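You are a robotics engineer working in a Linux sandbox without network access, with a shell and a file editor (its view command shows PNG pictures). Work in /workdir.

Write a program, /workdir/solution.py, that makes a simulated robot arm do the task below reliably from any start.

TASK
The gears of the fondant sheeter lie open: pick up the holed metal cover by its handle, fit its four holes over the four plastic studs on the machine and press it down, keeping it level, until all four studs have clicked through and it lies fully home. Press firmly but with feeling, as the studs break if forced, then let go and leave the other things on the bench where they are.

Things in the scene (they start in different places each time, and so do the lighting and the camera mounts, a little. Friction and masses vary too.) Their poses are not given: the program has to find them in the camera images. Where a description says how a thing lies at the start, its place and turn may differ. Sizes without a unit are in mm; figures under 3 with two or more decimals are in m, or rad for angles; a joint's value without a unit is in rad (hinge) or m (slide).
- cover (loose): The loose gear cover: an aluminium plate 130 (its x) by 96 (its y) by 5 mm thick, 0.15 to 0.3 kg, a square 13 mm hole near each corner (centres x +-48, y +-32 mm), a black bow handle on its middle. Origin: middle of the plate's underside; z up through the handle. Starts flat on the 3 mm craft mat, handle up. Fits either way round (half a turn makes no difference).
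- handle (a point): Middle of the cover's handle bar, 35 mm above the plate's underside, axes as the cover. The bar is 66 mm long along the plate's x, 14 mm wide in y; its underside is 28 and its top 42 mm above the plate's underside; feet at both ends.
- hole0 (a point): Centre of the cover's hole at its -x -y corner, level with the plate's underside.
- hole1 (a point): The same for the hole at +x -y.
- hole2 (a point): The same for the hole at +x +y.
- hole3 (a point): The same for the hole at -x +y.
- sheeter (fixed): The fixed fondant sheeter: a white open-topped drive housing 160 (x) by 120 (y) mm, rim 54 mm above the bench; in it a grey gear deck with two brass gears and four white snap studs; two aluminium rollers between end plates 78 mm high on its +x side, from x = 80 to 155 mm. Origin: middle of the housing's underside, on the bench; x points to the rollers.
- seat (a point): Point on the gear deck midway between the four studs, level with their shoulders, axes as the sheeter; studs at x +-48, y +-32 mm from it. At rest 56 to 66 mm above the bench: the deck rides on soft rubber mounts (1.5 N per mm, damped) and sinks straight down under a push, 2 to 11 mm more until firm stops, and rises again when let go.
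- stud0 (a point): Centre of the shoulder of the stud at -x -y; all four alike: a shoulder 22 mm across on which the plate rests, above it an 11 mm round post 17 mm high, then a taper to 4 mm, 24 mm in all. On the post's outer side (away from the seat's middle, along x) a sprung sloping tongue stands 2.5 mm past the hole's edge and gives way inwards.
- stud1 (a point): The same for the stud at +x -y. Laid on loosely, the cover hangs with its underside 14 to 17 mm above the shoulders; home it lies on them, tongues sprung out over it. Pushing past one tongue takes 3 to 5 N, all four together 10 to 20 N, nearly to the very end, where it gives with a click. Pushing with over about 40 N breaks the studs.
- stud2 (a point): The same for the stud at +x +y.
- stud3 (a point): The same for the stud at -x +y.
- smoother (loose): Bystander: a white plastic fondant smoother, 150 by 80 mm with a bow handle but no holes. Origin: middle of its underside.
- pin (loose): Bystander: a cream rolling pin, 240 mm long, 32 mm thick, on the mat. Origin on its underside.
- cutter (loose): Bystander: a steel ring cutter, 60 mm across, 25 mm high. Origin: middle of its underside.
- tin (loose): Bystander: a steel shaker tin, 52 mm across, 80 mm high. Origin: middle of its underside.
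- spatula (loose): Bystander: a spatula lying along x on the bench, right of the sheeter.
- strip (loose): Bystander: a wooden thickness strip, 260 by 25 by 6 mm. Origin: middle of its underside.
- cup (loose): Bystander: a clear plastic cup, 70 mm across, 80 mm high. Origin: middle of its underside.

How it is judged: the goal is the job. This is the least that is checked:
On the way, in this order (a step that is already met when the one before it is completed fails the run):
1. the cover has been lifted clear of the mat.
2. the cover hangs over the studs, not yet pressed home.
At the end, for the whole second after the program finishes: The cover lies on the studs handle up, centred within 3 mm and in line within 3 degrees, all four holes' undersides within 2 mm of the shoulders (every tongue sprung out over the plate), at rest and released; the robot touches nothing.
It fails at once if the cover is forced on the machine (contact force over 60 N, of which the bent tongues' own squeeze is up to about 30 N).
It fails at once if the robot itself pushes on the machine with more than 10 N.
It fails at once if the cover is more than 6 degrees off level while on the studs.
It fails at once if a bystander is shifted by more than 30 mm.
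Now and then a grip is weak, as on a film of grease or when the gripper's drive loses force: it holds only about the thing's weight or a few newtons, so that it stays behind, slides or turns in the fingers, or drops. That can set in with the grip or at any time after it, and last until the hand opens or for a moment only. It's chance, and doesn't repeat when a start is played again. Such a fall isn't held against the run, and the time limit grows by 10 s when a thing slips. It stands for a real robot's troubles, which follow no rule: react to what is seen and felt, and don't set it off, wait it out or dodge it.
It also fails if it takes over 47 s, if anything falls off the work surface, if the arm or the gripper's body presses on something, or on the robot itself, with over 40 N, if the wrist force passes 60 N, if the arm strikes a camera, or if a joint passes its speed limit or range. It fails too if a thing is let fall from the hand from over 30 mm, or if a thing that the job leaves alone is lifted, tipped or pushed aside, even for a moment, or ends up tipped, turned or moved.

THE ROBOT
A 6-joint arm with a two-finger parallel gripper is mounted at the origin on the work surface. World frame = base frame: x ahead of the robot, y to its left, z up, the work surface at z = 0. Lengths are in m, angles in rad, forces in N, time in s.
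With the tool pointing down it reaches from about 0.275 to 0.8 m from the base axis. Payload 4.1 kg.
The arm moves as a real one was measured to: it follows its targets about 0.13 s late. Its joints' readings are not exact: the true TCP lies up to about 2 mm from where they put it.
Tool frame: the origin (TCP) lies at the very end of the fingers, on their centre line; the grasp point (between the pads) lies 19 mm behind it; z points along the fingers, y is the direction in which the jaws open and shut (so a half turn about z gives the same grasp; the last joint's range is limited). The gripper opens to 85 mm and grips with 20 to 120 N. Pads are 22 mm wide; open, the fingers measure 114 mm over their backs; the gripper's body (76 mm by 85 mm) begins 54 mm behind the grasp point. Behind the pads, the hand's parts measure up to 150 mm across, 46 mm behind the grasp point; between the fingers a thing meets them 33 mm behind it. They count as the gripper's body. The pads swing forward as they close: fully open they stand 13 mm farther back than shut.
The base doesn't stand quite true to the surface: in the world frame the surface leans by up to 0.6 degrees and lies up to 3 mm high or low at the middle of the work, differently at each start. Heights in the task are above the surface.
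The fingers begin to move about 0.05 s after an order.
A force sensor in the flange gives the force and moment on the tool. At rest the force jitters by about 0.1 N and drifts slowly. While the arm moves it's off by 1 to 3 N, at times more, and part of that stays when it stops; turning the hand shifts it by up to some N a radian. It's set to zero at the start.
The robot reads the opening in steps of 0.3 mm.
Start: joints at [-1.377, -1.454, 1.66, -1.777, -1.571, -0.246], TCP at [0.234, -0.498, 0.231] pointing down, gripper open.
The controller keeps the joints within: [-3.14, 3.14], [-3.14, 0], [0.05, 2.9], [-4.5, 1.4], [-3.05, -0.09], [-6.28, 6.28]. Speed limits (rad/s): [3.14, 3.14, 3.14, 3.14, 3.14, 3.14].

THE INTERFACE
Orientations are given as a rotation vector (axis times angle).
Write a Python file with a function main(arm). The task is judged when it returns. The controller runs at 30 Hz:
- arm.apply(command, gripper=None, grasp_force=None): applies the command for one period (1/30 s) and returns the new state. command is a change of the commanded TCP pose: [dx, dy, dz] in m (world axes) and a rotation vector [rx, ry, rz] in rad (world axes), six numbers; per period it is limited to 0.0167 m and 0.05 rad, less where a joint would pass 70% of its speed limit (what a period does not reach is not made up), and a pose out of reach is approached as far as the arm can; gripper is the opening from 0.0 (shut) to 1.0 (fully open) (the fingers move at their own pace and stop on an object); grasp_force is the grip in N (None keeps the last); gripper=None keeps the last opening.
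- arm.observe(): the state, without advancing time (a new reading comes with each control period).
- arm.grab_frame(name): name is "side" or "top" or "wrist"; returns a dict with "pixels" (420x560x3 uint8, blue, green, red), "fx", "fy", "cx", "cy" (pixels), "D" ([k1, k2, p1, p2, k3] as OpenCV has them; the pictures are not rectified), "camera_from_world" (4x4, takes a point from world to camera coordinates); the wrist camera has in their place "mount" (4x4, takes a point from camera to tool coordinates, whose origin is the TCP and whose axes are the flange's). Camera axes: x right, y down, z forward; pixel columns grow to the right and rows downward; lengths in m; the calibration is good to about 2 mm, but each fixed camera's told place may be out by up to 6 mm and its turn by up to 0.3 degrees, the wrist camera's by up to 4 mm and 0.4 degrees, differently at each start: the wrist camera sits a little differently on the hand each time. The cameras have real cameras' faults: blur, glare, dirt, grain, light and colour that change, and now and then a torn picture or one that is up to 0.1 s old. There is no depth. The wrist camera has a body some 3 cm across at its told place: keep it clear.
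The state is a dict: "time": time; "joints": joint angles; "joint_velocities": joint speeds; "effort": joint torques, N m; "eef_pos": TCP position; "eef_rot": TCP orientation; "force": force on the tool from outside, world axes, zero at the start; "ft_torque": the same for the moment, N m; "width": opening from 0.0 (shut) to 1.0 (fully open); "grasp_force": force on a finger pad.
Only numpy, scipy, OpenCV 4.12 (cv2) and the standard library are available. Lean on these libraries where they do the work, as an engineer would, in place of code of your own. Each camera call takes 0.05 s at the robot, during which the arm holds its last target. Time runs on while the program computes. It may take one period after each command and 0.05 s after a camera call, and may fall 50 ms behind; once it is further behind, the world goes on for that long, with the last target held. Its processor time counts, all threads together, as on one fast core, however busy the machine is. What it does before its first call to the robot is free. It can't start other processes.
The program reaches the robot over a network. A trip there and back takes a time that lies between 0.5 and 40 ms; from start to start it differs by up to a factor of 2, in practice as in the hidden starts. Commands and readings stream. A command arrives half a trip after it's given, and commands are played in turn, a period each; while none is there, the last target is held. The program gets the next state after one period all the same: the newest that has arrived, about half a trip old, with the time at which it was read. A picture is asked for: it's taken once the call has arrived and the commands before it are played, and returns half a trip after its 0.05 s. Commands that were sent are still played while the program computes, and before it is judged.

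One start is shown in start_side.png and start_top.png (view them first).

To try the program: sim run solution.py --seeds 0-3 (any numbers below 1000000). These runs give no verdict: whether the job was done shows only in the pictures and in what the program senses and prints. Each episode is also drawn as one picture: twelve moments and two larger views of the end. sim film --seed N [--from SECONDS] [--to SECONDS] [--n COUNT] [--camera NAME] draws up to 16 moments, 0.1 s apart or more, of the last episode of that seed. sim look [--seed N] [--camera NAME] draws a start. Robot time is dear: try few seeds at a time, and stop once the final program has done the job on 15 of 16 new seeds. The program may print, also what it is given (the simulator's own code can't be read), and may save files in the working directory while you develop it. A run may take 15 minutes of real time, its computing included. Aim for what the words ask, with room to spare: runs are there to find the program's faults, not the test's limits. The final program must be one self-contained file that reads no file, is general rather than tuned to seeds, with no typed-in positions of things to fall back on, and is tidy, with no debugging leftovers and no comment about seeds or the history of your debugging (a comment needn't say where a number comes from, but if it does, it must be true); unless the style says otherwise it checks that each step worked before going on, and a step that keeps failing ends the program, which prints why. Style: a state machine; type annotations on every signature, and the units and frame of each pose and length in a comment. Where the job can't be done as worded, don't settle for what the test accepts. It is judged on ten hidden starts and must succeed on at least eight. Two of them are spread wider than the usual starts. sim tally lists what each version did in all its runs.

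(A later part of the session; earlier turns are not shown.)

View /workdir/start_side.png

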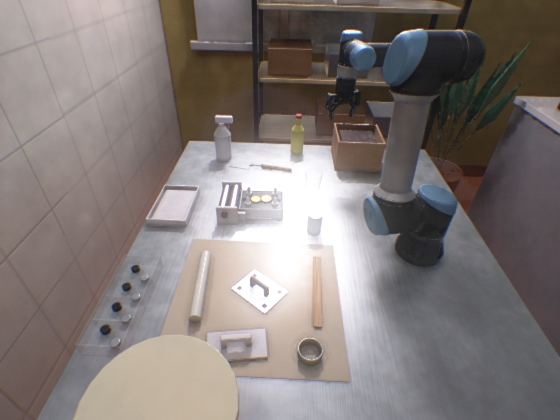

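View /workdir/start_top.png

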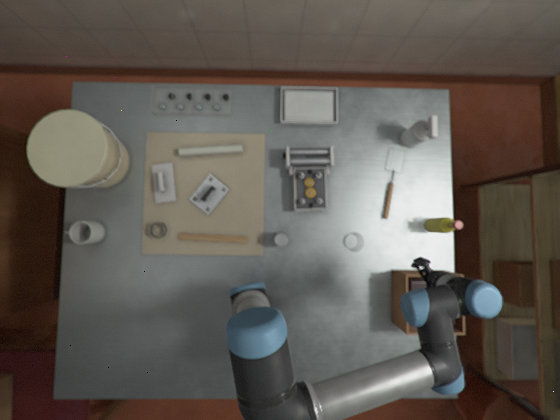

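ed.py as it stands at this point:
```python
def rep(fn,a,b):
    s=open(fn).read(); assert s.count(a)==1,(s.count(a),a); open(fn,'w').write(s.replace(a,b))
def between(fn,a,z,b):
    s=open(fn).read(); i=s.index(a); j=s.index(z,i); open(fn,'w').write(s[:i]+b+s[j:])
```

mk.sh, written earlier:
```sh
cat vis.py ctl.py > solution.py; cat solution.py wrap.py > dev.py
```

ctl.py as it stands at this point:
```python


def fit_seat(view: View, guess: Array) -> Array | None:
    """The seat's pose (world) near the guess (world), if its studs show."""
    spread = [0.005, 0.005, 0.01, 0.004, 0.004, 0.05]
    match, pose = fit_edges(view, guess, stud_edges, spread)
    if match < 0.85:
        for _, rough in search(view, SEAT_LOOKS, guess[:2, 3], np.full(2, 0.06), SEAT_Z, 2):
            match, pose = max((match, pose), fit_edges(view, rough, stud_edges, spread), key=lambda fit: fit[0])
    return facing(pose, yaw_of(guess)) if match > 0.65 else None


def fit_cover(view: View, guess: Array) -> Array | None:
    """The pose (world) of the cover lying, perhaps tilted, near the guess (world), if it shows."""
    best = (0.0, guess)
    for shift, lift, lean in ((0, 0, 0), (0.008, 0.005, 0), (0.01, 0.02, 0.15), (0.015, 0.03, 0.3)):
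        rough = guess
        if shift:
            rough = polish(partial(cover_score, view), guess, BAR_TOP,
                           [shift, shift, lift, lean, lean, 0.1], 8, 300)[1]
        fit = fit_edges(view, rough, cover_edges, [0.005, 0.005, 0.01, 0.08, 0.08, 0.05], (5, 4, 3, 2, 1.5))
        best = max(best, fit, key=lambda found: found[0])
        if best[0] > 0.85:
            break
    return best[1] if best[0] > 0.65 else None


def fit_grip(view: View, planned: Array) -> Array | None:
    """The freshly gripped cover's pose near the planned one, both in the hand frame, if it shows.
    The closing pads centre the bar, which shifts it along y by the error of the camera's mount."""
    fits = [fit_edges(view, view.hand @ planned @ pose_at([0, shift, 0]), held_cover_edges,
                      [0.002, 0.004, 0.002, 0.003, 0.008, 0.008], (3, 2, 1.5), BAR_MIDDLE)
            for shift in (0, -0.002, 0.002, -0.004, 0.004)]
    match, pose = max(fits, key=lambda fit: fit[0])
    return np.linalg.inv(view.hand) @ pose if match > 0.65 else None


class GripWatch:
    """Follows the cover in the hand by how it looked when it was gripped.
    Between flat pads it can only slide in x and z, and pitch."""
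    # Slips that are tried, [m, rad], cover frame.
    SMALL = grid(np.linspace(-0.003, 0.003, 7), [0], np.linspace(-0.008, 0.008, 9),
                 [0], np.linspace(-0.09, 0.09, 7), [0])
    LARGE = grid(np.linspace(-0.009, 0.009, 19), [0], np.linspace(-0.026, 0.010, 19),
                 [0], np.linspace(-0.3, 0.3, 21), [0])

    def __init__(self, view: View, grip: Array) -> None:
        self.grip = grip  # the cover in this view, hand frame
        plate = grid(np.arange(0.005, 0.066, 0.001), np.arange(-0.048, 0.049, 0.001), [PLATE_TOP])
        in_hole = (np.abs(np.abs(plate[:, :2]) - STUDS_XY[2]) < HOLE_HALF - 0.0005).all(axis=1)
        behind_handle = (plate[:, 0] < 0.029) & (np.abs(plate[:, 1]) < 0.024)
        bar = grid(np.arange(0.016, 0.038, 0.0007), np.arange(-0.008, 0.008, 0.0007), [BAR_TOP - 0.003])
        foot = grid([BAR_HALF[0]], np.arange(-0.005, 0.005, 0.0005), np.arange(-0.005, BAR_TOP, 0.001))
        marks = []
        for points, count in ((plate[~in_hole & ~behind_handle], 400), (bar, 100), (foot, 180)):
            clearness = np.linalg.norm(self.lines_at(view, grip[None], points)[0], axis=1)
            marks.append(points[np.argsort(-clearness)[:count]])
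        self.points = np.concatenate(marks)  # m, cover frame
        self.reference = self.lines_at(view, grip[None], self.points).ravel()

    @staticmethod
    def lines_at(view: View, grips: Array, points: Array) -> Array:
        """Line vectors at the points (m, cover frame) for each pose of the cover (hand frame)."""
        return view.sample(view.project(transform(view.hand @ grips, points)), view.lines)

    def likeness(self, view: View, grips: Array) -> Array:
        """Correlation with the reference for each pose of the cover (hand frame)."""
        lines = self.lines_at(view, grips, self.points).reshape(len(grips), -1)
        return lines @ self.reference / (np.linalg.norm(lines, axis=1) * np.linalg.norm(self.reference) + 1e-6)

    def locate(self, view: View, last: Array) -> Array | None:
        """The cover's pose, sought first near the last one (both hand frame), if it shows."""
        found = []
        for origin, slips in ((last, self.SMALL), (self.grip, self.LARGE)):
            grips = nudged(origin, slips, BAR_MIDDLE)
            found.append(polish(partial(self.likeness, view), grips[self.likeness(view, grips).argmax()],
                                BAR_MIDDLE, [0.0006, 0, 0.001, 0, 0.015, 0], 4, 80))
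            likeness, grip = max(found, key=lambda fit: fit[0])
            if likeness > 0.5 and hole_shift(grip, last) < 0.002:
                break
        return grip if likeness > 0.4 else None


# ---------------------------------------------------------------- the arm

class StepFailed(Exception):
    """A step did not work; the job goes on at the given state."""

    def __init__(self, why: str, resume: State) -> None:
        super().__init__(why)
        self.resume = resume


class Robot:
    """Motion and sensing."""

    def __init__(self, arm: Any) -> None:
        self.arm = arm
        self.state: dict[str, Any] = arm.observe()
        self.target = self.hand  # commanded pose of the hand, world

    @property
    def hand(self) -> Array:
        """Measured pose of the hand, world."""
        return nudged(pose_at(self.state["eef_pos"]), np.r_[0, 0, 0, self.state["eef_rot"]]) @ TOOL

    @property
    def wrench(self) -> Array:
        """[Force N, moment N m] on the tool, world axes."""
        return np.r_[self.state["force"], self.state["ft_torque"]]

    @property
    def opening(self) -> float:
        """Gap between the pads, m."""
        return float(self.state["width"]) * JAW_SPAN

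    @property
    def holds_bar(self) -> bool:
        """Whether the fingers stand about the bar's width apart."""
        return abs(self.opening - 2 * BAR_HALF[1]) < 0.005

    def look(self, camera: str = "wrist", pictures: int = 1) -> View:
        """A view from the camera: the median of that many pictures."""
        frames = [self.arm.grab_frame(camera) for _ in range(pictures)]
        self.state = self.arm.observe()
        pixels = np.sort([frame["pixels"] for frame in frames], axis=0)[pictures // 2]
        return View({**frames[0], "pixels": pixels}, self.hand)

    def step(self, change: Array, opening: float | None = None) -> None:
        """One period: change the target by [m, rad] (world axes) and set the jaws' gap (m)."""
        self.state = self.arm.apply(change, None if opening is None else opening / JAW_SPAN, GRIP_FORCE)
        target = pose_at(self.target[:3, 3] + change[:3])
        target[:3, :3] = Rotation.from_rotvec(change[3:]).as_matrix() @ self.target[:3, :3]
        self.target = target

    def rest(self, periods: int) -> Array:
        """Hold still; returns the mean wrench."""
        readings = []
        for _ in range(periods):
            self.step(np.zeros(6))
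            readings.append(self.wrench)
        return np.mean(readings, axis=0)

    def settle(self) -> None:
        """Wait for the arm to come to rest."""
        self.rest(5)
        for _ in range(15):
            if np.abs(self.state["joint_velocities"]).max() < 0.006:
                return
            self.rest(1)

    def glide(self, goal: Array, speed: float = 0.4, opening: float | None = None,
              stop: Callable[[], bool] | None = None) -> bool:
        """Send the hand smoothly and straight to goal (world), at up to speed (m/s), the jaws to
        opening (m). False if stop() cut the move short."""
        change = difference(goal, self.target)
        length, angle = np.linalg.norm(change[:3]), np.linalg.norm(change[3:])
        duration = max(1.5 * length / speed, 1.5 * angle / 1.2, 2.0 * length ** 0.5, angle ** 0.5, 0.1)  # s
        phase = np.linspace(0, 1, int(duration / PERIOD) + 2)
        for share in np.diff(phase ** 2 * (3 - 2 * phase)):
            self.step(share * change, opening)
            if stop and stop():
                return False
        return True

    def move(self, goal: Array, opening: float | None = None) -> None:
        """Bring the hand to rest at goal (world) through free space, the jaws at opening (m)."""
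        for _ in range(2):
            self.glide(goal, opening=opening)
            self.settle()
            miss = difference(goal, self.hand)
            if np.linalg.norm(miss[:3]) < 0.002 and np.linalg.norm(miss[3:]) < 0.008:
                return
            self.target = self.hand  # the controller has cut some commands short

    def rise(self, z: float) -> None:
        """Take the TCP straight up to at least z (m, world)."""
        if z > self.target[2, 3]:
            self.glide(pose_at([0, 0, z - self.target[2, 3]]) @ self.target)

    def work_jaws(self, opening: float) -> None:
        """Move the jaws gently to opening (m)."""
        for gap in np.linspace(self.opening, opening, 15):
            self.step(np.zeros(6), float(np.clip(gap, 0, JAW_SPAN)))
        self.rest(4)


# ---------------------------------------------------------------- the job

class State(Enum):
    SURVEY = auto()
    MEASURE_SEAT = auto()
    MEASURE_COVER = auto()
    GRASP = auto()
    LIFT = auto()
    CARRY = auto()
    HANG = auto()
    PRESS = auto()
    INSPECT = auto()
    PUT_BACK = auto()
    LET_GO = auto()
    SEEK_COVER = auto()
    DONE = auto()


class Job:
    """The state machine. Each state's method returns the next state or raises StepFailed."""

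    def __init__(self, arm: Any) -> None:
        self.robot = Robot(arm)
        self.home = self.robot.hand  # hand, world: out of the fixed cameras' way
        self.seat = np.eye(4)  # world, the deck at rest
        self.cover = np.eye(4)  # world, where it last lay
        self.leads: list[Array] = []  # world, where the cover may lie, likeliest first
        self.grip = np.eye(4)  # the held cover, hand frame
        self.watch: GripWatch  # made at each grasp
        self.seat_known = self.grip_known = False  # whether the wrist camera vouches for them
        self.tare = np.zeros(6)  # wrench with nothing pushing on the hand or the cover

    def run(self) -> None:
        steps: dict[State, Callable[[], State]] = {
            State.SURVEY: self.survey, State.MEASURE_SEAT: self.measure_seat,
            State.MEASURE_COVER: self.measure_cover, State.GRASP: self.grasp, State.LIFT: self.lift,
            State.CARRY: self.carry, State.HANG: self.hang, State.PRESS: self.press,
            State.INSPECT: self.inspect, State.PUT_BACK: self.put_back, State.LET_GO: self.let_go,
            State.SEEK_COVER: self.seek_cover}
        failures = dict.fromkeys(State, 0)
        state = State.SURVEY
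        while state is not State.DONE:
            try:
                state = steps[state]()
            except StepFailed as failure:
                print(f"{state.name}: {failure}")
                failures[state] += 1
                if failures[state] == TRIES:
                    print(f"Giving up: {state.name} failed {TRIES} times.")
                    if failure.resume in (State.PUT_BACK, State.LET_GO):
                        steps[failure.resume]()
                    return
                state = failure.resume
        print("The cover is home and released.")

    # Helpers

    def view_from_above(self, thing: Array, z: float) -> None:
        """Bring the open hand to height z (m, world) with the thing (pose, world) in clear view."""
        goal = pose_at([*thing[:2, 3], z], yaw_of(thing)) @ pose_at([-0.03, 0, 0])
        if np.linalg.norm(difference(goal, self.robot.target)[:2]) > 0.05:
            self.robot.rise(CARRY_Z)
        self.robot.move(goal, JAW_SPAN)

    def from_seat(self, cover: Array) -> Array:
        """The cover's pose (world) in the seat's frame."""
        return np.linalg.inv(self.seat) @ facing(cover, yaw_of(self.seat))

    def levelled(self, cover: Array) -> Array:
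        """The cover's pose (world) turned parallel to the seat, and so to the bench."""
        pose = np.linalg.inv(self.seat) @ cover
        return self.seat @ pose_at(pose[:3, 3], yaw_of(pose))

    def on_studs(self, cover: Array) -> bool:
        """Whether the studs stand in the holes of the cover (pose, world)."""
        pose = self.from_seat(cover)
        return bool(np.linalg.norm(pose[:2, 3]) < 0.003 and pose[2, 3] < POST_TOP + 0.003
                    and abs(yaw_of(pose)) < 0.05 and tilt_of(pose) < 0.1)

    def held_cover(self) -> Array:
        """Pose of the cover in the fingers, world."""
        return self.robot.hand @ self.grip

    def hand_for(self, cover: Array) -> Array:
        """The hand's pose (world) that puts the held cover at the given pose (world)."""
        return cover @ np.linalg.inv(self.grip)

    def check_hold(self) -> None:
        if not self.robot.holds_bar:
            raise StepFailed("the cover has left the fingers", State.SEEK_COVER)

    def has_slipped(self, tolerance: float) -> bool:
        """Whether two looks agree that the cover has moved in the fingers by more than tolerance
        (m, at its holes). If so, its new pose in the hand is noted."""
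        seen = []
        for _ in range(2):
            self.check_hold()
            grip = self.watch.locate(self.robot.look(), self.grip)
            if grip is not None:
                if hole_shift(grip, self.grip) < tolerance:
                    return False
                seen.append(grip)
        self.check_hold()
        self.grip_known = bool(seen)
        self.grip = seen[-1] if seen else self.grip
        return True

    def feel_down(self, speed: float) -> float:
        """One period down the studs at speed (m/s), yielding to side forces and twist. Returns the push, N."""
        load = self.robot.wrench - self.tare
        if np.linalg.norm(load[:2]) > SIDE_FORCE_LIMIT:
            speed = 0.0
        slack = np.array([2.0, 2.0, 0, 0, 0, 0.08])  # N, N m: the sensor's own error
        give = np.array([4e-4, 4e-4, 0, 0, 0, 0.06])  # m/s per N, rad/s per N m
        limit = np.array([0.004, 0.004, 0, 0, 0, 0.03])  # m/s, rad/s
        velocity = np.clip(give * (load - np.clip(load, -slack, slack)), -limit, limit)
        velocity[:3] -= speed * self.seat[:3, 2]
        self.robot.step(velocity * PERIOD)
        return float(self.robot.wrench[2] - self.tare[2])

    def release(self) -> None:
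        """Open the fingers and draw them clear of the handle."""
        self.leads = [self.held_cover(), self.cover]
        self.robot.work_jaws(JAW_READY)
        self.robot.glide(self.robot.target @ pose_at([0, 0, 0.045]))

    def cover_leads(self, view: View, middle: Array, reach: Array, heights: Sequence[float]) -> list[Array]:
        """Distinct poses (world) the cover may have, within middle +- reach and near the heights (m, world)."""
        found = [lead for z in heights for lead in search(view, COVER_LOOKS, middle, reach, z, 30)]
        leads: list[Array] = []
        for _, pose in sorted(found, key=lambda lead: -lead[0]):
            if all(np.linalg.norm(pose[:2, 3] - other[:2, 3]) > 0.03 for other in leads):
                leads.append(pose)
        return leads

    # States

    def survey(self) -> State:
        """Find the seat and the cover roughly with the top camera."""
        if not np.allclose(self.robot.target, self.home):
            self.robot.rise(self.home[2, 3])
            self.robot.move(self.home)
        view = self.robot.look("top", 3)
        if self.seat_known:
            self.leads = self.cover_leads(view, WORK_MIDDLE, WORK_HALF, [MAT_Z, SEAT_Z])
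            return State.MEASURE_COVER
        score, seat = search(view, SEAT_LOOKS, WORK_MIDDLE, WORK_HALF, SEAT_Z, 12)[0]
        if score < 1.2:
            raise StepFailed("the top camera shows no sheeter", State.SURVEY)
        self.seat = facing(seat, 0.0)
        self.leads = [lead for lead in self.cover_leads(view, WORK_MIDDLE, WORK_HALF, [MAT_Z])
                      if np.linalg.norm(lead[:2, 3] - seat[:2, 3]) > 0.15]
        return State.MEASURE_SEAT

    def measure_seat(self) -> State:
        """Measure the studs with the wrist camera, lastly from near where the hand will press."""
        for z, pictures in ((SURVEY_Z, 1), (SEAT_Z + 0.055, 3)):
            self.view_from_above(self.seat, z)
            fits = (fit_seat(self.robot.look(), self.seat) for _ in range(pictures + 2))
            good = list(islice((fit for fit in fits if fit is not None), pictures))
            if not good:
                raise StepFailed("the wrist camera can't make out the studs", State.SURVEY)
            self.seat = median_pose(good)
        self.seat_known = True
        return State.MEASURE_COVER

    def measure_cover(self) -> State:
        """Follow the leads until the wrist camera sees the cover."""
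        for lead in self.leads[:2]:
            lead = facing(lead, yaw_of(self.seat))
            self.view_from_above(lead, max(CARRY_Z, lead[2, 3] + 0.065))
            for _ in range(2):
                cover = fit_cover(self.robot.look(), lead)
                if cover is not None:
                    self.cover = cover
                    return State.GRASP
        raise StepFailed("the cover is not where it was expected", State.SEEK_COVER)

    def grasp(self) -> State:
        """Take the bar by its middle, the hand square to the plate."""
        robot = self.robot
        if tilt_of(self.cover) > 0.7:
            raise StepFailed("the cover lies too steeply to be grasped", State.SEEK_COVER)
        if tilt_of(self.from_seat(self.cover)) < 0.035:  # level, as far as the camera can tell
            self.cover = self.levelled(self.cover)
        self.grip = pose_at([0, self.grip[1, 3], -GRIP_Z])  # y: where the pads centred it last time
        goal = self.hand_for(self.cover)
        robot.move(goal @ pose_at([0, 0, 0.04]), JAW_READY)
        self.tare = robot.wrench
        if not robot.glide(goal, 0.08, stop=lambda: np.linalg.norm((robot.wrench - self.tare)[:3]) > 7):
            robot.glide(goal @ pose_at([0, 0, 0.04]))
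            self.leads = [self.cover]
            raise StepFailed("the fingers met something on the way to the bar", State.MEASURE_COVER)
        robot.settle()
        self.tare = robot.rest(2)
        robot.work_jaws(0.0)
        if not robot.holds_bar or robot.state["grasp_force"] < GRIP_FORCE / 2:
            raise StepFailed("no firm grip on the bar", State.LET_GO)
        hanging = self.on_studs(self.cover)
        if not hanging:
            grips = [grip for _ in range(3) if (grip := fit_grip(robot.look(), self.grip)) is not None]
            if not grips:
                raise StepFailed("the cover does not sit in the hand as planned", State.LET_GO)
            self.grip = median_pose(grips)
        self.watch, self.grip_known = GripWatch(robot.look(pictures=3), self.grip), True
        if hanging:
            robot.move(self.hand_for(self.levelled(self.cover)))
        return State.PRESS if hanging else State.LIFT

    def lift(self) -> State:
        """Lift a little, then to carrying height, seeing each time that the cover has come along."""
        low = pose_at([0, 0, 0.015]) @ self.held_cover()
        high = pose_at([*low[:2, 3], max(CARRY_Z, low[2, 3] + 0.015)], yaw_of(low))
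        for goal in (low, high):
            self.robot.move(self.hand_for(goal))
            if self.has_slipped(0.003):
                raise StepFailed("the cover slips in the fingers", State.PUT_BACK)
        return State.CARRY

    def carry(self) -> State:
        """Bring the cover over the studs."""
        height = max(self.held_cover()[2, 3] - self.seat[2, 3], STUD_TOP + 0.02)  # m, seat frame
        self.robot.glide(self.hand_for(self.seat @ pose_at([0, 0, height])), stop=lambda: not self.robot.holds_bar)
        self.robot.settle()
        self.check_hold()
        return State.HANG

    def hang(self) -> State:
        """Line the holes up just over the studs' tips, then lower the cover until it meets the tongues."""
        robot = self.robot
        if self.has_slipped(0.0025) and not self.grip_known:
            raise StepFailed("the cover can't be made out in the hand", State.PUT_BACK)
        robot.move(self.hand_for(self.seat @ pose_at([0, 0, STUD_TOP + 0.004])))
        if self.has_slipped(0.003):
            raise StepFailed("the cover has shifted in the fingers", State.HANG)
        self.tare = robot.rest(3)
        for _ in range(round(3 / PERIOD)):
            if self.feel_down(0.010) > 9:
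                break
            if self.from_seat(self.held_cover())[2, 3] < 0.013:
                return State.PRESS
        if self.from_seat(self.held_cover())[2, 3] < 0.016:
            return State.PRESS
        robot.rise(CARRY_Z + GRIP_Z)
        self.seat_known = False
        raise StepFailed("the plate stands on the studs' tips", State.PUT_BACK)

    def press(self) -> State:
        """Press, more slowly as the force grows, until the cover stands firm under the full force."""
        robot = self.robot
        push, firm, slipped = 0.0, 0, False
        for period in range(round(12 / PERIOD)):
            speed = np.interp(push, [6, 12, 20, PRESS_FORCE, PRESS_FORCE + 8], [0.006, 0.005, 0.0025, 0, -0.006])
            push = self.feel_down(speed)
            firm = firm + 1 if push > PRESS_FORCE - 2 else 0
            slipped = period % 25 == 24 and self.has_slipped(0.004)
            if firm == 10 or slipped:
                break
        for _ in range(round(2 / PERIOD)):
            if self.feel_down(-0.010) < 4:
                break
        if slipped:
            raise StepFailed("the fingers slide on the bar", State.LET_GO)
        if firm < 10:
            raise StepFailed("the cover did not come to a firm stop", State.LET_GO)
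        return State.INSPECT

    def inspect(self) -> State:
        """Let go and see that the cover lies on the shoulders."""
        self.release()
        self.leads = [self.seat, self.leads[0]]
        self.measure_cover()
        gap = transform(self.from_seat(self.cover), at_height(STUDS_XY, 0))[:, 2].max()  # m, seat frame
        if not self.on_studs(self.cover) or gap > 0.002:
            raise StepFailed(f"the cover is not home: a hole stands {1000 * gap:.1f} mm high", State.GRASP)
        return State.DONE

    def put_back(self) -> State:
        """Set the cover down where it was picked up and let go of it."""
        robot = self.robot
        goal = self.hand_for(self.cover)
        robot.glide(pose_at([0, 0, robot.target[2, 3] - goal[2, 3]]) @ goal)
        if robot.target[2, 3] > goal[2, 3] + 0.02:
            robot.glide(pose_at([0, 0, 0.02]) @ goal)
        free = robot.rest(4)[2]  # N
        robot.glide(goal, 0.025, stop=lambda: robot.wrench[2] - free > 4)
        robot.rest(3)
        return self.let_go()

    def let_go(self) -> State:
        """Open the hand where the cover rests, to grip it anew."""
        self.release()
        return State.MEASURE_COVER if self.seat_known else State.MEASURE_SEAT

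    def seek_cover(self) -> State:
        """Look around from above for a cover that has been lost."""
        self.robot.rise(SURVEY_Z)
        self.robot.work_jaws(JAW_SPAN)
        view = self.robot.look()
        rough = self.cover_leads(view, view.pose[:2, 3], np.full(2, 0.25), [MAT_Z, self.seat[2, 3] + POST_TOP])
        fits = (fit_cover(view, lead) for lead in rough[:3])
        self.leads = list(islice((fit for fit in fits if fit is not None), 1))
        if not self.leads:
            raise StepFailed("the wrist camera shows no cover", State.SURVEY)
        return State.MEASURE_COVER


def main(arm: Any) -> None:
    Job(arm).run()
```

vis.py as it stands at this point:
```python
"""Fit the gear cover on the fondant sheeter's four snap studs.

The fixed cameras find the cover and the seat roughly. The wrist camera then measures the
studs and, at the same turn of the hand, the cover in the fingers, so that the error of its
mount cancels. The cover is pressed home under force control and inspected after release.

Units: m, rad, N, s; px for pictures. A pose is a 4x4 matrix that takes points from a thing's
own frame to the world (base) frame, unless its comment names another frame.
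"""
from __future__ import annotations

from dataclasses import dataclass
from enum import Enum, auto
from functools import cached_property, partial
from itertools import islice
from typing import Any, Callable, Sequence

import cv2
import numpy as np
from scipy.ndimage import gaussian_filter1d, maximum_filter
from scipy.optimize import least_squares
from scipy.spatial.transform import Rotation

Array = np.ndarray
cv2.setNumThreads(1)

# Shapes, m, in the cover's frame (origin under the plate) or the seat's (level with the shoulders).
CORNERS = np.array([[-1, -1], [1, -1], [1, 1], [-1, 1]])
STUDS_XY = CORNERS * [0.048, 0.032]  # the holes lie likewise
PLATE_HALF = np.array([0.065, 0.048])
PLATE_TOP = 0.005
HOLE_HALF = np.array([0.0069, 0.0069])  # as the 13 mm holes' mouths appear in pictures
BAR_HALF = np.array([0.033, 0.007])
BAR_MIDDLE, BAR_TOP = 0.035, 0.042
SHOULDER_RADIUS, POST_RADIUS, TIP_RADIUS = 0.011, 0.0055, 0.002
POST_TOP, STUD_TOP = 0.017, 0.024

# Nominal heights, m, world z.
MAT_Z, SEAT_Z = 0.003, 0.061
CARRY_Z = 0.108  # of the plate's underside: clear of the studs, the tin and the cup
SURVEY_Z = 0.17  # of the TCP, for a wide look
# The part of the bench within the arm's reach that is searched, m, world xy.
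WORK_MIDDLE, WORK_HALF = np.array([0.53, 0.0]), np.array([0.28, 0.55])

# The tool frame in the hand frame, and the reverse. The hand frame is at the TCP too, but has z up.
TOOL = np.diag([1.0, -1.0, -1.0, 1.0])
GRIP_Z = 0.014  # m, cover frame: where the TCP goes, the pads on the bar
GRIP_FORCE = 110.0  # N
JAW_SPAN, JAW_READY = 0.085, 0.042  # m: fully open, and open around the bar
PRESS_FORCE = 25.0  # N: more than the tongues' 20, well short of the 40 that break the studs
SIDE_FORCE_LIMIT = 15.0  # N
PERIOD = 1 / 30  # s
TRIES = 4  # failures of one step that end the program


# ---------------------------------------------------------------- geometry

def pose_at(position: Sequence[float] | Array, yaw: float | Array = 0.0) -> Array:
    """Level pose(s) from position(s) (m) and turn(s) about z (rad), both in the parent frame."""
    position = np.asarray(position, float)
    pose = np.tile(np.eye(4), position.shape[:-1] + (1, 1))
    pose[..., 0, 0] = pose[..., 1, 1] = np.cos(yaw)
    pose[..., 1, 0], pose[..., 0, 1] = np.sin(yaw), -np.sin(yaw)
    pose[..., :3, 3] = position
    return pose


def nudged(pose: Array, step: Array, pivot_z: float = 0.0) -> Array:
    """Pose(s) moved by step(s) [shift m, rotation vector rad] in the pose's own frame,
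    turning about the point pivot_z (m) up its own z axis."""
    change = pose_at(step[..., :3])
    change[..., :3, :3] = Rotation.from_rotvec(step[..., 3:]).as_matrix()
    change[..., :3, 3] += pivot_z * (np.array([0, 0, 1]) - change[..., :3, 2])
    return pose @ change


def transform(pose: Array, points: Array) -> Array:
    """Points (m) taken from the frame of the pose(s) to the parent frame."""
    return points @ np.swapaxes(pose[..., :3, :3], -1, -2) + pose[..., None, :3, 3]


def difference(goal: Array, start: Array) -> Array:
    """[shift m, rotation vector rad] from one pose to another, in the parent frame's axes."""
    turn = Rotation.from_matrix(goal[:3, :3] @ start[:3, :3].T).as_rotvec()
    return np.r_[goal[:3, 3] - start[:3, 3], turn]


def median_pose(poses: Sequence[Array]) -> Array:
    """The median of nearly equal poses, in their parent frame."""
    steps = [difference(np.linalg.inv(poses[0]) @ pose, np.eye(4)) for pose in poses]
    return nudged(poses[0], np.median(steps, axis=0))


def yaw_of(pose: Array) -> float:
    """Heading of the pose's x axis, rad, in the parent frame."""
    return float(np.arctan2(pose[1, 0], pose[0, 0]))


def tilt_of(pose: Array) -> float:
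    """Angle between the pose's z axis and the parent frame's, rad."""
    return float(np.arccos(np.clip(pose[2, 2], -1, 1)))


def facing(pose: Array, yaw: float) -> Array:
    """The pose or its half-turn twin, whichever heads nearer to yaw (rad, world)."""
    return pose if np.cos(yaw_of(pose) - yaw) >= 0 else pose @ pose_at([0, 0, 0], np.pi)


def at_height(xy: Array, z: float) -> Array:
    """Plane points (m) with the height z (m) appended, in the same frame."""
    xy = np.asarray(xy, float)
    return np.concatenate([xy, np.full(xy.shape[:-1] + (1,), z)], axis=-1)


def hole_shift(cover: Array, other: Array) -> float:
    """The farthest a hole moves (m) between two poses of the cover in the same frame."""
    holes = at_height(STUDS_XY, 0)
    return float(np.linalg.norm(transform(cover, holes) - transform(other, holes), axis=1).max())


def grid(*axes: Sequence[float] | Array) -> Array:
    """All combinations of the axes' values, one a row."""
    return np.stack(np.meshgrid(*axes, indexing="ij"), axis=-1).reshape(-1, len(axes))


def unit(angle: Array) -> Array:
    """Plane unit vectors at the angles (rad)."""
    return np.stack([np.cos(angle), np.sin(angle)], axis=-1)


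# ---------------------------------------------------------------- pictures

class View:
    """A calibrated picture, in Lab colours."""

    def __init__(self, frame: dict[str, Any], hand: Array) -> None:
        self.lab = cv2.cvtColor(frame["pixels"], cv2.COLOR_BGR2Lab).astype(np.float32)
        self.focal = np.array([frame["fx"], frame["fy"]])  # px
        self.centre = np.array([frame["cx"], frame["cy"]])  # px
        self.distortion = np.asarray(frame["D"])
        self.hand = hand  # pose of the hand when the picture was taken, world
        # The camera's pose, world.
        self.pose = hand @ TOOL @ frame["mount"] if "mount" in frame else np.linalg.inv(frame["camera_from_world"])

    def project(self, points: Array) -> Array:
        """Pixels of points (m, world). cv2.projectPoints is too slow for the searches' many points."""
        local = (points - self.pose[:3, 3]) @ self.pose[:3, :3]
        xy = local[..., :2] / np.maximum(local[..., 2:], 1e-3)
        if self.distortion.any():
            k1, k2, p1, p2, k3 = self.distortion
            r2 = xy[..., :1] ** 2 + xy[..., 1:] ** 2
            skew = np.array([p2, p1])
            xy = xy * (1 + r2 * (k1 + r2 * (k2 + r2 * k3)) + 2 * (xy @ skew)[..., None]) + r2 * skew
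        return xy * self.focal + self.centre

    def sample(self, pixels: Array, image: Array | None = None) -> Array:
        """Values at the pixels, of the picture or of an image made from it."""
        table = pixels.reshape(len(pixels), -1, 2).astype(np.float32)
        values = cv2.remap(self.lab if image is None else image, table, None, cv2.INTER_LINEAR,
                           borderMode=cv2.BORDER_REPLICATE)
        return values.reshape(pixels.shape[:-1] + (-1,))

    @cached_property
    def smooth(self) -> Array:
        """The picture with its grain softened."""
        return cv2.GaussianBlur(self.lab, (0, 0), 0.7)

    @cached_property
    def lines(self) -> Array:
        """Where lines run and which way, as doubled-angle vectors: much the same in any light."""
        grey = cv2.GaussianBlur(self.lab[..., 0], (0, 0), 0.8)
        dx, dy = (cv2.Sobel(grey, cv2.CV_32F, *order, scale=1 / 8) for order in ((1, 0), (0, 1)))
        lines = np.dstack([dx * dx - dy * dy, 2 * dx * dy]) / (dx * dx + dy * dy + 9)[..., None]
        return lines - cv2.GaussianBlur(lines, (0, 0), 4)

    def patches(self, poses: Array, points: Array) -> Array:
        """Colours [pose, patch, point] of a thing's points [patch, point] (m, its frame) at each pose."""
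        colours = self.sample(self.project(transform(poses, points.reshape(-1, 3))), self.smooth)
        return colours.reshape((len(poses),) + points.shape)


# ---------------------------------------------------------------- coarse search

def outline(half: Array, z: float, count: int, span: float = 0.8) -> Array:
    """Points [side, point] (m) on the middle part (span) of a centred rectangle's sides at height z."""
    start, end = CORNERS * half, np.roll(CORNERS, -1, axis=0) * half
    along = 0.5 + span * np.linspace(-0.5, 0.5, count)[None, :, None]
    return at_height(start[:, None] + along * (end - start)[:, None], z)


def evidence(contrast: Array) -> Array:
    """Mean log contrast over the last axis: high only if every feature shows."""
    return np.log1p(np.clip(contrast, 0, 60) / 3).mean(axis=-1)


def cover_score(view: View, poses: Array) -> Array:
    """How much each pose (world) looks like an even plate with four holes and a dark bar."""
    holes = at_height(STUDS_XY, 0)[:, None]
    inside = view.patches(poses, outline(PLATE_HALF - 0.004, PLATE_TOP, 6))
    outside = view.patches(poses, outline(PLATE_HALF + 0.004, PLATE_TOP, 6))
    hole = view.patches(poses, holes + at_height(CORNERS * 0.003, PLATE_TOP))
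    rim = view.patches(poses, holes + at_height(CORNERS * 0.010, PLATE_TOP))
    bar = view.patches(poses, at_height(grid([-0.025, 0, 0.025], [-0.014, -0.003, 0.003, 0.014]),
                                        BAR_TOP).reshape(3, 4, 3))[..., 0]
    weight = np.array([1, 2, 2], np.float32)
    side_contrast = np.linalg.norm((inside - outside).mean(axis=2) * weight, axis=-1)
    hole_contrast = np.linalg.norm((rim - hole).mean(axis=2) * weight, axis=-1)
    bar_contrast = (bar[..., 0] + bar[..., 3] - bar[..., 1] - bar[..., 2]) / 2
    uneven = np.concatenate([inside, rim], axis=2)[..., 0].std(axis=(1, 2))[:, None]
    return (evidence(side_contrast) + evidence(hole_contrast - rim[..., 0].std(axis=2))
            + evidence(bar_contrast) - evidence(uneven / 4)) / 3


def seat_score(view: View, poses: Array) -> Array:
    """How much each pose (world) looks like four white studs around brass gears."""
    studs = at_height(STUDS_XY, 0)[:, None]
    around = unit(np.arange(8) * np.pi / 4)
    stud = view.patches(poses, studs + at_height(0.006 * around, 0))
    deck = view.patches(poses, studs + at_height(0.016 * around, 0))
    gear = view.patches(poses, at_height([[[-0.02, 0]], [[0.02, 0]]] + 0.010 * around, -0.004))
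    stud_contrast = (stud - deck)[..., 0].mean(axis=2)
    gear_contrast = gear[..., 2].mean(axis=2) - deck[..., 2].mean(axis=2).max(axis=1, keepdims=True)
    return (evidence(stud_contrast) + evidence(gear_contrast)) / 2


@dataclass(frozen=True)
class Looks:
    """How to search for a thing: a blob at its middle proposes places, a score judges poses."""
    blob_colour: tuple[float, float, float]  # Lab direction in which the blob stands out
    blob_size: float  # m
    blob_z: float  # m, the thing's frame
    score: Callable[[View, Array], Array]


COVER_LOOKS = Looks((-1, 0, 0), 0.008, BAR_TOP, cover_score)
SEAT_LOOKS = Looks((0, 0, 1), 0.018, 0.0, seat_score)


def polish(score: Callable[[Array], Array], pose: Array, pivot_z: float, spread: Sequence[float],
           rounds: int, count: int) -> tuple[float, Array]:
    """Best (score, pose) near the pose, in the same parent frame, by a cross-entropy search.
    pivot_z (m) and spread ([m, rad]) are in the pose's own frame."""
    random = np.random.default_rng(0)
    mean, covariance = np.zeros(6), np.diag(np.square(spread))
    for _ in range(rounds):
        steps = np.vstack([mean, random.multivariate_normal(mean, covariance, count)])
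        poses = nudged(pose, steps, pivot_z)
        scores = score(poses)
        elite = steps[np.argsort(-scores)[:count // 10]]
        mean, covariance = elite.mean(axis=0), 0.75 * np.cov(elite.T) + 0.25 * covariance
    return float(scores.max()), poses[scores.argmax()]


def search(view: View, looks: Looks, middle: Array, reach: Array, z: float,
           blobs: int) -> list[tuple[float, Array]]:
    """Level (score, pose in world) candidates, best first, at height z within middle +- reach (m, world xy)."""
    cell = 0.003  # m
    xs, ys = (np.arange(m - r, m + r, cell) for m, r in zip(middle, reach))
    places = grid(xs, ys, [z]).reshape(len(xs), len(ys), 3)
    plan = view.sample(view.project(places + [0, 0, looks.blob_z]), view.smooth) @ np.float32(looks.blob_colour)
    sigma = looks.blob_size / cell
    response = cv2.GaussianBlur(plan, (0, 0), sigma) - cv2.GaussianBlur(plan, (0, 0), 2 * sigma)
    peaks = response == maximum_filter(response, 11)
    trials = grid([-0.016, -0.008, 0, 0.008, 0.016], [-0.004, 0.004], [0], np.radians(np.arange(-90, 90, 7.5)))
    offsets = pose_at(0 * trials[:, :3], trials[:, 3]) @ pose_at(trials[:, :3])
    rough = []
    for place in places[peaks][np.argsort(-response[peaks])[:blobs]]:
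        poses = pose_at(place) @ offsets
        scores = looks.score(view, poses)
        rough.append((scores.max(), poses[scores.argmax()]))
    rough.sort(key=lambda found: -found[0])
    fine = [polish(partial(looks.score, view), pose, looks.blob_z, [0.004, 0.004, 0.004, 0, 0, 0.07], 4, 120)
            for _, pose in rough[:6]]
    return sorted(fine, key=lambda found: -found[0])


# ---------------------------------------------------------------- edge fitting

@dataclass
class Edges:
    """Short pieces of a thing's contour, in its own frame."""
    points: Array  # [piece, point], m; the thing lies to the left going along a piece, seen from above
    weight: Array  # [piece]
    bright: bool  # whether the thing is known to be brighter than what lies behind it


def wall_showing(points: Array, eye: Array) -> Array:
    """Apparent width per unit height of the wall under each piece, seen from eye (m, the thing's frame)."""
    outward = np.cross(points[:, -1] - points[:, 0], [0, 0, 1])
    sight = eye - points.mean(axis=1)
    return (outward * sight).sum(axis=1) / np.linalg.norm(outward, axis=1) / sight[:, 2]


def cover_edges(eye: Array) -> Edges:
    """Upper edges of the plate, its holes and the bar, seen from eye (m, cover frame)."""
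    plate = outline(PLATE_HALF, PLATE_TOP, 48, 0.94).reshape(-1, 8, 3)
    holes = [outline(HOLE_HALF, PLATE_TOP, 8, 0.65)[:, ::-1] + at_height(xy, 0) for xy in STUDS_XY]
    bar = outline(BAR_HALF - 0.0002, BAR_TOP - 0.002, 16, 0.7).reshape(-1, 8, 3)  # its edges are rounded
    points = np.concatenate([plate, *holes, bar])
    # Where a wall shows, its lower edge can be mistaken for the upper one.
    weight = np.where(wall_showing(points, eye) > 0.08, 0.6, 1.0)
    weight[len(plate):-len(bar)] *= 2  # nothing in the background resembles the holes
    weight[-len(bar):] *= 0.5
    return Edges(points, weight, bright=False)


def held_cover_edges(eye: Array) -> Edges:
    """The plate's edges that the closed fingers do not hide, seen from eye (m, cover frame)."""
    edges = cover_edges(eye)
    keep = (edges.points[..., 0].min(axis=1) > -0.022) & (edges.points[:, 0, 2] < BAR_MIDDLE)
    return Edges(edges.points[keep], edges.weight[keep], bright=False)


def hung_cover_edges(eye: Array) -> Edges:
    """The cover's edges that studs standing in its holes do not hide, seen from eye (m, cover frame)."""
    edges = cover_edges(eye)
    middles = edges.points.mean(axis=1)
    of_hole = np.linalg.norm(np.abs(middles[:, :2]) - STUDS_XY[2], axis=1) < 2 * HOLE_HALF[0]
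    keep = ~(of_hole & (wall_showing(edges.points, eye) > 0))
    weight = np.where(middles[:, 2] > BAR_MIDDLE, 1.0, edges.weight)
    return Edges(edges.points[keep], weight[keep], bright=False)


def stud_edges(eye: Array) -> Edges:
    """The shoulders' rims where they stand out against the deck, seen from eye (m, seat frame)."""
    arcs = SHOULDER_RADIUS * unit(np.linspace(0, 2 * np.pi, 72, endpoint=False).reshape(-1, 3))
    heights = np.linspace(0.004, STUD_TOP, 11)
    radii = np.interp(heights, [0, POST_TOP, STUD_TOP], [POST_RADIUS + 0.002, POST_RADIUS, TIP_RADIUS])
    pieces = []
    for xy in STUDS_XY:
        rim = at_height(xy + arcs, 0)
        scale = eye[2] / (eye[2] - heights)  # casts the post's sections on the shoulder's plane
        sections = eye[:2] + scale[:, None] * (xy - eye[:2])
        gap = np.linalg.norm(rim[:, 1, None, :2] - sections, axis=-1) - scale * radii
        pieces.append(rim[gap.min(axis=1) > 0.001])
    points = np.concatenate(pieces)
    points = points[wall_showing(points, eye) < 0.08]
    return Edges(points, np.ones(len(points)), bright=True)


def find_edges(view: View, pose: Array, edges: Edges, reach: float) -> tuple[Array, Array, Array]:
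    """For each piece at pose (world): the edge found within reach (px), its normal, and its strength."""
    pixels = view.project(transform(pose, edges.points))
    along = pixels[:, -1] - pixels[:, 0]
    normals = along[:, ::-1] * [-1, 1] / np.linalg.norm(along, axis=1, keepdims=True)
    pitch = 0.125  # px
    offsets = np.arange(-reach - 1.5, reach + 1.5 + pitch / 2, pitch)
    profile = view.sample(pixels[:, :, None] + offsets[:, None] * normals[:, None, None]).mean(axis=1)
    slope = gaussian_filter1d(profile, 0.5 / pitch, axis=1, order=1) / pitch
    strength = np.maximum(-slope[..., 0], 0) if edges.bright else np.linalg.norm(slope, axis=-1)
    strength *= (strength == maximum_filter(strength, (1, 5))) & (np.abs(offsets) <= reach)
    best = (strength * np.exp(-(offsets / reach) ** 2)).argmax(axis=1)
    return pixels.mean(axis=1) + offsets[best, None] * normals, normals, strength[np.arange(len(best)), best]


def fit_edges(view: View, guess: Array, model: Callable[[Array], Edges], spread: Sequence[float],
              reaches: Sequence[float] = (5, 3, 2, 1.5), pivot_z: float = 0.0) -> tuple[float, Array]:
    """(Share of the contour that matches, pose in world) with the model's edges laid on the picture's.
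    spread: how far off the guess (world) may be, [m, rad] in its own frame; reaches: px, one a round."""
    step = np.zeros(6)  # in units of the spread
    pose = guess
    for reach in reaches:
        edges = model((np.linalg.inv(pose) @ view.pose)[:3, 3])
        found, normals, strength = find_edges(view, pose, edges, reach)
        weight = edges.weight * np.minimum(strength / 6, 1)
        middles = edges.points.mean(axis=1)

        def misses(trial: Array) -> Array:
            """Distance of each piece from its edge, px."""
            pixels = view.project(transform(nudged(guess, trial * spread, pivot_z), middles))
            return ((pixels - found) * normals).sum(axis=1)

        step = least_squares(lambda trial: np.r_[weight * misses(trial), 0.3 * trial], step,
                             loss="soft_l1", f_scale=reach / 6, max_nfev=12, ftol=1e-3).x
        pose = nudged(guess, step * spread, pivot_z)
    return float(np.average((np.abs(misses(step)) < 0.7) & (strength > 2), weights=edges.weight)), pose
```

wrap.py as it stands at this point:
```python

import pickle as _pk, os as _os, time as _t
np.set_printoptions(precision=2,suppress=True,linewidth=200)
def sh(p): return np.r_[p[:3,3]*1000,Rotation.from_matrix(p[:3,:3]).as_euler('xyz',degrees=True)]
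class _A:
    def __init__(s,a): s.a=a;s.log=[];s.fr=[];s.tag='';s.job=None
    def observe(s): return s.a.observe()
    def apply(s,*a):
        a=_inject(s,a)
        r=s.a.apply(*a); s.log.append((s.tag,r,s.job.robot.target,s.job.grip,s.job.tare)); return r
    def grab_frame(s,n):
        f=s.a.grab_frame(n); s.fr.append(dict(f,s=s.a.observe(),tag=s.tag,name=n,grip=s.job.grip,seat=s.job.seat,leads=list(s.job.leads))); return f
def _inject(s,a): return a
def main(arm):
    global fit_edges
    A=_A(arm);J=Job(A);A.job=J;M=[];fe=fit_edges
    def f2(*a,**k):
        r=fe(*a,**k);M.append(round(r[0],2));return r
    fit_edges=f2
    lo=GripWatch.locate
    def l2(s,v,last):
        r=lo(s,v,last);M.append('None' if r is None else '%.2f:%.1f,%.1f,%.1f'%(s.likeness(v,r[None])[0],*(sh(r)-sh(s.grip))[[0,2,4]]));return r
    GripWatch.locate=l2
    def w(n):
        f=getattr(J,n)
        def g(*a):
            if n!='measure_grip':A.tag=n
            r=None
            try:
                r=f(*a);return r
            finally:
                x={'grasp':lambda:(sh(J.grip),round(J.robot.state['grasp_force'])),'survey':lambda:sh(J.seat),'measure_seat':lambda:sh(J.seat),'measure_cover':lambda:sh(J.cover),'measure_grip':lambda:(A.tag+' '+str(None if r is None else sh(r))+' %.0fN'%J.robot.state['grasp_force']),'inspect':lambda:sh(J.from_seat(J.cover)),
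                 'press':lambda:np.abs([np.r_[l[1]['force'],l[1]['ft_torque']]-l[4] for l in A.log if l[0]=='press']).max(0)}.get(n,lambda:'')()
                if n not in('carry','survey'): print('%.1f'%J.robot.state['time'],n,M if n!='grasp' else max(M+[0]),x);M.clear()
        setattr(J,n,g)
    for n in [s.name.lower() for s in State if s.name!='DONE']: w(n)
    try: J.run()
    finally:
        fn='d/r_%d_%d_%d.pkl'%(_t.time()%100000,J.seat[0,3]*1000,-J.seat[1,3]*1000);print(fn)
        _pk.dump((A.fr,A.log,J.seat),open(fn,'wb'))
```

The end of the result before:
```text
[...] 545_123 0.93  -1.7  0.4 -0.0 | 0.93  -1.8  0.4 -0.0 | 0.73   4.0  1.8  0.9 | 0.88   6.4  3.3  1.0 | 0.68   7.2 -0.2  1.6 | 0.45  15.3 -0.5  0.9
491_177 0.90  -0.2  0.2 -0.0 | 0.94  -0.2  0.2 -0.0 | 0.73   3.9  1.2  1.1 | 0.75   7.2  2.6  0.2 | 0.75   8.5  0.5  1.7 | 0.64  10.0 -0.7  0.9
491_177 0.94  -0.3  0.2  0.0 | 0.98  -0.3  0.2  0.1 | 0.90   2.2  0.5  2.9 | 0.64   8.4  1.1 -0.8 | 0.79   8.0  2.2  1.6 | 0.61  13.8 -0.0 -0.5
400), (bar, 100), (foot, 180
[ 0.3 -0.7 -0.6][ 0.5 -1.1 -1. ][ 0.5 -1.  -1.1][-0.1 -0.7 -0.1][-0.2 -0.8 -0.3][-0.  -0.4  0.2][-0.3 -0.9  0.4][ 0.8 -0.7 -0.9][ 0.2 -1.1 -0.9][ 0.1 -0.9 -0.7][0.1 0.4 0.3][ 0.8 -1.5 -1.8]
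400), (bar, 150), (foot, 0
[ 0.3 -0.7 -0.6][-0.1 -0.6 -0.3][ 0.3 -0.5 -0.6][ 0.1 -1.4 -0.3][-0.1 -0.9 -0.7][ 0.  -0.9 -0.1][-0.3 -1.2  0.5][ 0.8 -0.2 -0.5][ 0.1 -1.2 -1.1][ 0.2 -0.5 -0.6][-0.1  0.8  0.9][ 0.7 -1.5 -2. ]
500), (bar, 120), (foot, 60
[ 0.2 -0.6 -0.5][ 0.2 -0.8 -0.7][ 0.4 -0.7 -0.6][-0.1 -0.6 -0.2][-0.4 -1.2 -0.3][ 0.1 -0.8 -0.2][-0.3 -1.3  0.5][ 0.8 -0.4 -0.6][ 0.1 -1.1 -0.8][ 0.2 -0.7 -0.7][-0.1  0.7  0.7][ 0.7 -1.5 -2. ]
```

```bash
cd /workdir; python3 - <<'E'
from ed import *
rep('ctl.py','def fit_grip(','''def fit_hung_cover(view: View, seat: Array) -> Array | None:
    """The pose (world) of the cover anywhere on the studs of the seat (world), if it is there.
    Each fit reaches only a little way, or the housing's rim would pass for the plate's edge."""
    best = (0.0, seat)
    for z in np.linspace(-0.0015, 0.016, 6):  # m, seat frame: the cover's weight sinks the deck a little
        fit = fit_edges(view, seat @ pose_at([0, 0, z]), hung_cover_edges,
                        [0.001, 0.001, 0.002, 0.006, 0.008, 0.005], (2, 1.5, 1))
        if fit[0] > best[0] + 0.03:
            best = fit
    return best[1] if best[0] > 0.78 else None


def fit_grip(''')
rep('ctl.py','400), (bar, 100), (foot, 180','300), (bar, 75), (foot, 45')
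rep('ctl.py','hole_shift(grip, last) < 0.002','not has_moved(grip, last)')
between('vis.py','def hole_shift','def grid(','''def has_moved(cover: Array, other: Array) -> bool:
    """Whether two poses of the cover in the hand frame differ by more than the camera's doubt."""
    holes = at_height(STUDS_XY, 0)
    return bool((np.abs(transform(cover, holes) - transform(other, holes)) > [0.002, 0.002, 0.0045]).any())


''')
rep('ctl.py','''    def has_slipped(self, tolerance: float) -> bool:
        """Whether two looks agree that the cover has moved in the fingers by more than tolerance
        (m, at its holes). If so, its new pose in the hand is noted."""''','''    def has_slipped(self) -> bool:
        """Whether two looks agree that the cover has moved in the fingers. If so, the new grip is noted."""''')
rep('ctl.py','hole_shift(grip, self.grip) < tolerance','not has_moved(grip, self.grip)')
rep('ctl.py','''            if self.has_slipped(0.003):
                raise StepFailed("the cover slips in the fingers"''','''            if self.has_slipped() or not self.robot.grips_firmly:
                raise StepFailed("the grip does not hold"''')
rep('ctl.py','period % 25 == 24 and self.has_slipped(0.004)','period % 25 == 24 and (not robot.grips_firmly or self.has_slipped())')
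rep('ctl.py','"the fingers slide on the bar"','"the grip does not hold"')
rep('ctl.py','if not robot.holds_bar or robot.state["grasp_force"] < GRIP_FORCE / 2:','if not robot.grips_firmly:')
rep('ctl.py','    def look(self','''    @property
    def grips_firmly(self) -> bool:
        """Whether the pads squeeze the bar with a good part of the force asked for."""
        return self.holds_bar and self.state["grasp_force"] > GRIP_FORCE / 2

    def look(self''')
between('ctl.py','        if self.has_slipped(0.0025)','    def press(','''        ready = self.seat @ pose_at([0, 0, STUD_TOP + 0.004])  # cover, world
        slipped = False
        for arrived in (False, True):
            shifted = self.has_slipped()
            if not self.grip_known:
                raise StepFailed("the cover can't be made out in the hand", State.PUT_BACK)
            if shifted or not arrived:
                robot.move(self.hand_for(ready))
            slipped |= shifted
        self.tare = robot.rest(3)
        for _ in range(round(3 / PERIOD)):
            if self.feel_down(0.010) > 9 or self.held_height() < 0.013:
                break
        if self.held_height() > 0.016:
            self.seat_known = False
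            raise StepFailed("the plate stands on the studs' tips", State.PUT_BACK)
        if slipped:
            raise StepFailed("the cover hangs, but the grip has slipped on the way", State.LET_GO)
        return State.PRESS

''')
rep('ctl.py','    def hand_for(','''    def held_height(self) -> float:
        """Height of the held plate's underside, m, seat frame."""
        return float(self.from_seat(self.held_cover())[2, 3])

    def hand_for(''')
rep('ctl.py','''        if firm < 10:
            raise StepFailed("the cover did not come to a firm stop"''','''        if firm < 10 or depth > 0:
            raise StepFailed("the cover did not come to a firm stop on the shoulders"''')
rep('ctl.py','''        for _ in range(round(2 / PERIOD)):''','''        depth = self.held_height()
        for _ in range(round(2 / PERIOD)):  # ease off, so that the deck does not spring back''')
rep('ctl.py','    def cover_leads(','''    def sight_cover(self, view: View, lead: Array) -> Array | None:
        """The cover's pose near the lead (both world), if it shows."""
        if np.linalg.norm(self.from_seat(lead)[:2, 3]) < 0.02:
            cover = fit_hung_cover(view, self.seat)
            if cover is not None:
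                return cover
        return fit_cover(view, lead)

    def cover_leads(''')
rep('ctl.py','fit_cover(self.robot.look(), lead)','self.sight_cover(self.robot.look(), lead)')
rep('ctl.py','(fit_cover(view, lead) for','(self.sight_cover(view, lead) for')
rep('ctl.py','self.leads = [self.seat, self.leads[0]]','self.leads = [self.seat]')
rep('ctl.py','gap > 0.002','gap > 0.0015')
between('ctl.py','        robot.glide(pose_at([0, 0, robot.target[2, 3] - goal','        free = ','''        if np.linalg.norm(difference(goal, robot.target)[:2]) > 0.03:
            robot.rise(CARRY_Z + BAR_TOP)
        robot.glide(pose_at([0, 0, robot.target[2, 3] - goal[2, 3]]) @ goal)
        margin = 0.008 if self.grip_known else 0.03  # m: it may hang this much lower than is thought
        if robot.target[2, 3] > goal[2, 3] + margin:
            robot.move(pose_at([0, 0, margin]) @ goal)
''')
rep('vis.py','CARRY_Z = 0.108','CARRY_Z = 0.115')
rep('vis.py','TRIES = 4','TRIES = 3')
rep('wrap.py',"'inspect':lambda","'seek_cover':lambda:[sh(l) for l in J.leads],'inspect':lambda")
E
sh mk.sh
cat > inj.py <<'E'

_I={'n':0,'p0':None}
def _inject(s,a):
    if s.tag=='carry' and _I['n']==0:
        p=s.job.robot.hand[:2,3]
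        if _I['p0'] is None:_I['p0']=p
        if np.linalg.norm(p-_I['p0'])>FRAC*np.linalg.norm(s.job.seat[:2,3]-_I['p0']):_I['n']=1
    if 0<_I['n']<8:
        _I['n']+=1
        return (a[0],0.205 if _I['n']<8 else 0.0,a[2])
    return a
E
for x in "13 0.15" "14 0.55" "15 0.85"; do set -- $x; (cat dev.py inj.py; echo FRAC=$2) > devi.py; sim run devi.py --seeds $1; done
```

```text
seed 13: ran (30.96 s, 0.72 s of it while the program computed)
  peaks (forces smoothed over 0.04 s; joint_speed as a share of its limit): {'wrist_N': 23.36, 'joint_speed': 0.59}
  printed:
    3.4 measure_seat [0.27, 0.97, 0.14, 0.94, 0.96, 0.96] [ 582.6  -303.52   61.61   -0.17    0.05  -11.11]
    5.5 measure_cover [0.39, 0.96] [575.94 121.37   4.93  -0.68   0.06 -89.99]
    8.7 grasp 0.96 (array([ -0.22,  -1.95, -14.09,  -0.01,   0.24,   0.08]), 107)
    10.4 lift ['0.98:-0.0,-0.1,-0.2', '0.93:0.1,0.0,-0.2'] 
    CARRY: the cover has left the fingers
    12.9 seek_cover [0.99] [array([583.75, -35.13,   3.32,   1.34,   1.04, -44.56])]
    14.2 measure_cover [1.0] [583.14 -35.23   3.17   1.29   1.07 -44.41]
    17.2 grasp 1.0 (array([  0.21,  -1.  , -12.67,   0.13,   1.28,  -0.04]), 107)
    18.9 lift ['0.97:-0.0,-0.6,-0.2', '0.94:-0.1,-0.2,0.1'] 
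    22.9 hang ['0.80:-0.2,-0.6,-0.3', '0.79:-0.2,-0.6,-0.2'] 
    27.8 press ['0.80:-0.2,-0.8,-0.3', '0.72:-0.3,-0.2,0.0', '0.64:0.1,0.4,-0.2', '0.65:-0.0,0.9,0.2'] [ 5.98  4.48 24.73  1.01  1.5   0.02]
    29.5 measure_cover [1.0, 1.0, 0.83, 0.81, 0.57, 0.65] [ 582.13 -303.77   60.38    0.31    0.07  -11.12]
    29.5 inspect [] [-0.41 -0.34 -1.23  0.48  0.02 -0.01]
    The cover is home and released.
    d/r_16913_582_303.pkl
seed 13 drawn, picture: /workdir/pics/film_16_13.png
1 run
seed 14: ran (34.79 s, 3.48 s of it while the program computed)
  peaks (forces smoothed over 0.04 s; joint_speed as a share of its limit): {'wrist_N': 4.53, 'joint_speed': 0.37}
  printed:
    3.6 measure_seat [0.98, 1.0, 1.0, 1.0] [ 500.41 -335.54   59.17   -0.12   -0.06   16.31]
    5.6 measure_cover [1.0] [565.36 108.69   4.02   0.52   0.83  64.13]
    8.7 grasp 1.0 (array([ -0.43,  -0.44, -13.8 ,   0.05,   0.19,  -0.12]), 107)
    10.4 lift ['0.89:-0.0,-0.3,-0.1', '0.84:-0.0,0.5,0.2'] 
    CARRY: the cover has left the fingers
    13.3 seek_cover [0.4, 0.44, 0.47, 0.52, 0.39, 0.4, 0.46, 0.42, 0.47, 0.43, 0.45, 0.44] []
    SEEK_COVER: the wrist camera shows no cover
    20.2 measure_cover [0.38, 0.4, 0.4, 0.49, 0.38, 0.48, 0.35, 0.49, 0.39, 0.39, 0.4, 0.59, 0.35, 0.41, 0.36, 0.51] [565.36 108.69   4.02  -0.13   0.05  64.14]
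    MEASURE_COVER: the cover is not where it was expected
    21.6 seek_cover [0.42, 0.36, 0.46, 0.51, 0.5, 0.62, 0.51, 0.46, 0.49, 0.6, 0.62, 0.49] []
    SEEK_COVER: the wrist camera shows no cover
    31.6 measure_cover [0.47, 0.45, 0.42, 0.34, 0.44, 0.47, 0.47, 0.45, 0.44, 0.36, 0.34, 0.24, 0.39, 0.31, 0.42, 0.35] [565.36 108.69   4.02  -0.13   0.05  64.14]
    MEASURE_COVER: the cover is not where it was expected
    33.0 seek_cover [0.29, 0.33, 0.39, 0.38, 0.33, 0.38, 0.47, 0.32, 0.38, 0.43, 0.3, 0.52] []
    SEEK_COVER: the wrist camera shows no cover
    Giving up: SEEK_COVER failed 3 times.
    d/r_16959_500_335.pkl
seed 14 drawn, picture: /workdir/pics/film_17_14.png
1 run
seed 15: ran (37.55 s, 3.43 s of it while the program computed)
  peaks (forces smoothed over 0.04 s; joint_speed as a share of its limit): {'wrist_N': 5.35, 'joint_speed': 0.4}
  printed:
    3.5 measure_seat [0.97, 0.98, 0.98, 0.98] [ 587.01 -220.7    61.19    0.02    0.13  -21.08]
    5.4 measure_cover [0.98] [495.89 209.39   5.35   0.9    0.4   31.6 ]
    8.5 grasp 1.0 (array([  0.71,   4.4 , -13.33,   0.02,   0.23,  -0.15]), 107)
    10.2 lift ['0.98:-0.0,-0.3,0.0', '0.91:-0.0,-0.0,0.1'] 
    CARRY: the cover has left the fingers
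    13.3 seek_cover [0.31, 0.36, 0.33, 0.38, 0.21, 0.31, 0.28, 0.28, 0.43, 0.42, 0.36, 0.4] []
    SEEK_COVER: the wrist camera shows no cover
    24.7 measure_cover [0.24, 0.26, 0.23, 0.34, 0.28, 0.32, 0.32, 0.33, 0.32, 0.37, 0.38, 0.38, 0.32, 0.37, 0.46, 0.32] [495.89 209.39   5.35   0.11   0.07  31.6 ]
    MEASURE_COVER: the cover is not where it was expected
    26.0 seek_cover [0.4, 0.45, 0.43, 0.41, 0.47, 0.45, 0.32, 0.43, 0.4, 0.33, 0.36, 0.39] []
    SEEK_COVER: the wrist camera shows no cover
    34.3 measure_cover [0.34, 0.31, 0.4, 0.37, 0.34, 0.3, 0.27, 0.29, 0.38, 0.26, 0.25, 0.4, 0.41, 0.27, 0.4, 0.39] [495.89 209.39   5.35   0.11   0.07  31.6 ]
    MEASURE_COVER: the cover is not where it was expected
    35.7 seek_cover [0.34, 0.35, 0.28, 0.4, 0.42, 0.46, 0.44, 0.48, 0.34, 0.26, 0.3, 0.38] []
    SEEK_COVER: the wrist camera shows no cover
    Giving up: SEEK_COVER failed 3 times.
    d/r_17009_587_220.pkl
seed 15 drawn, picture: /workdir/pics/film_18_15.png
1 run
```

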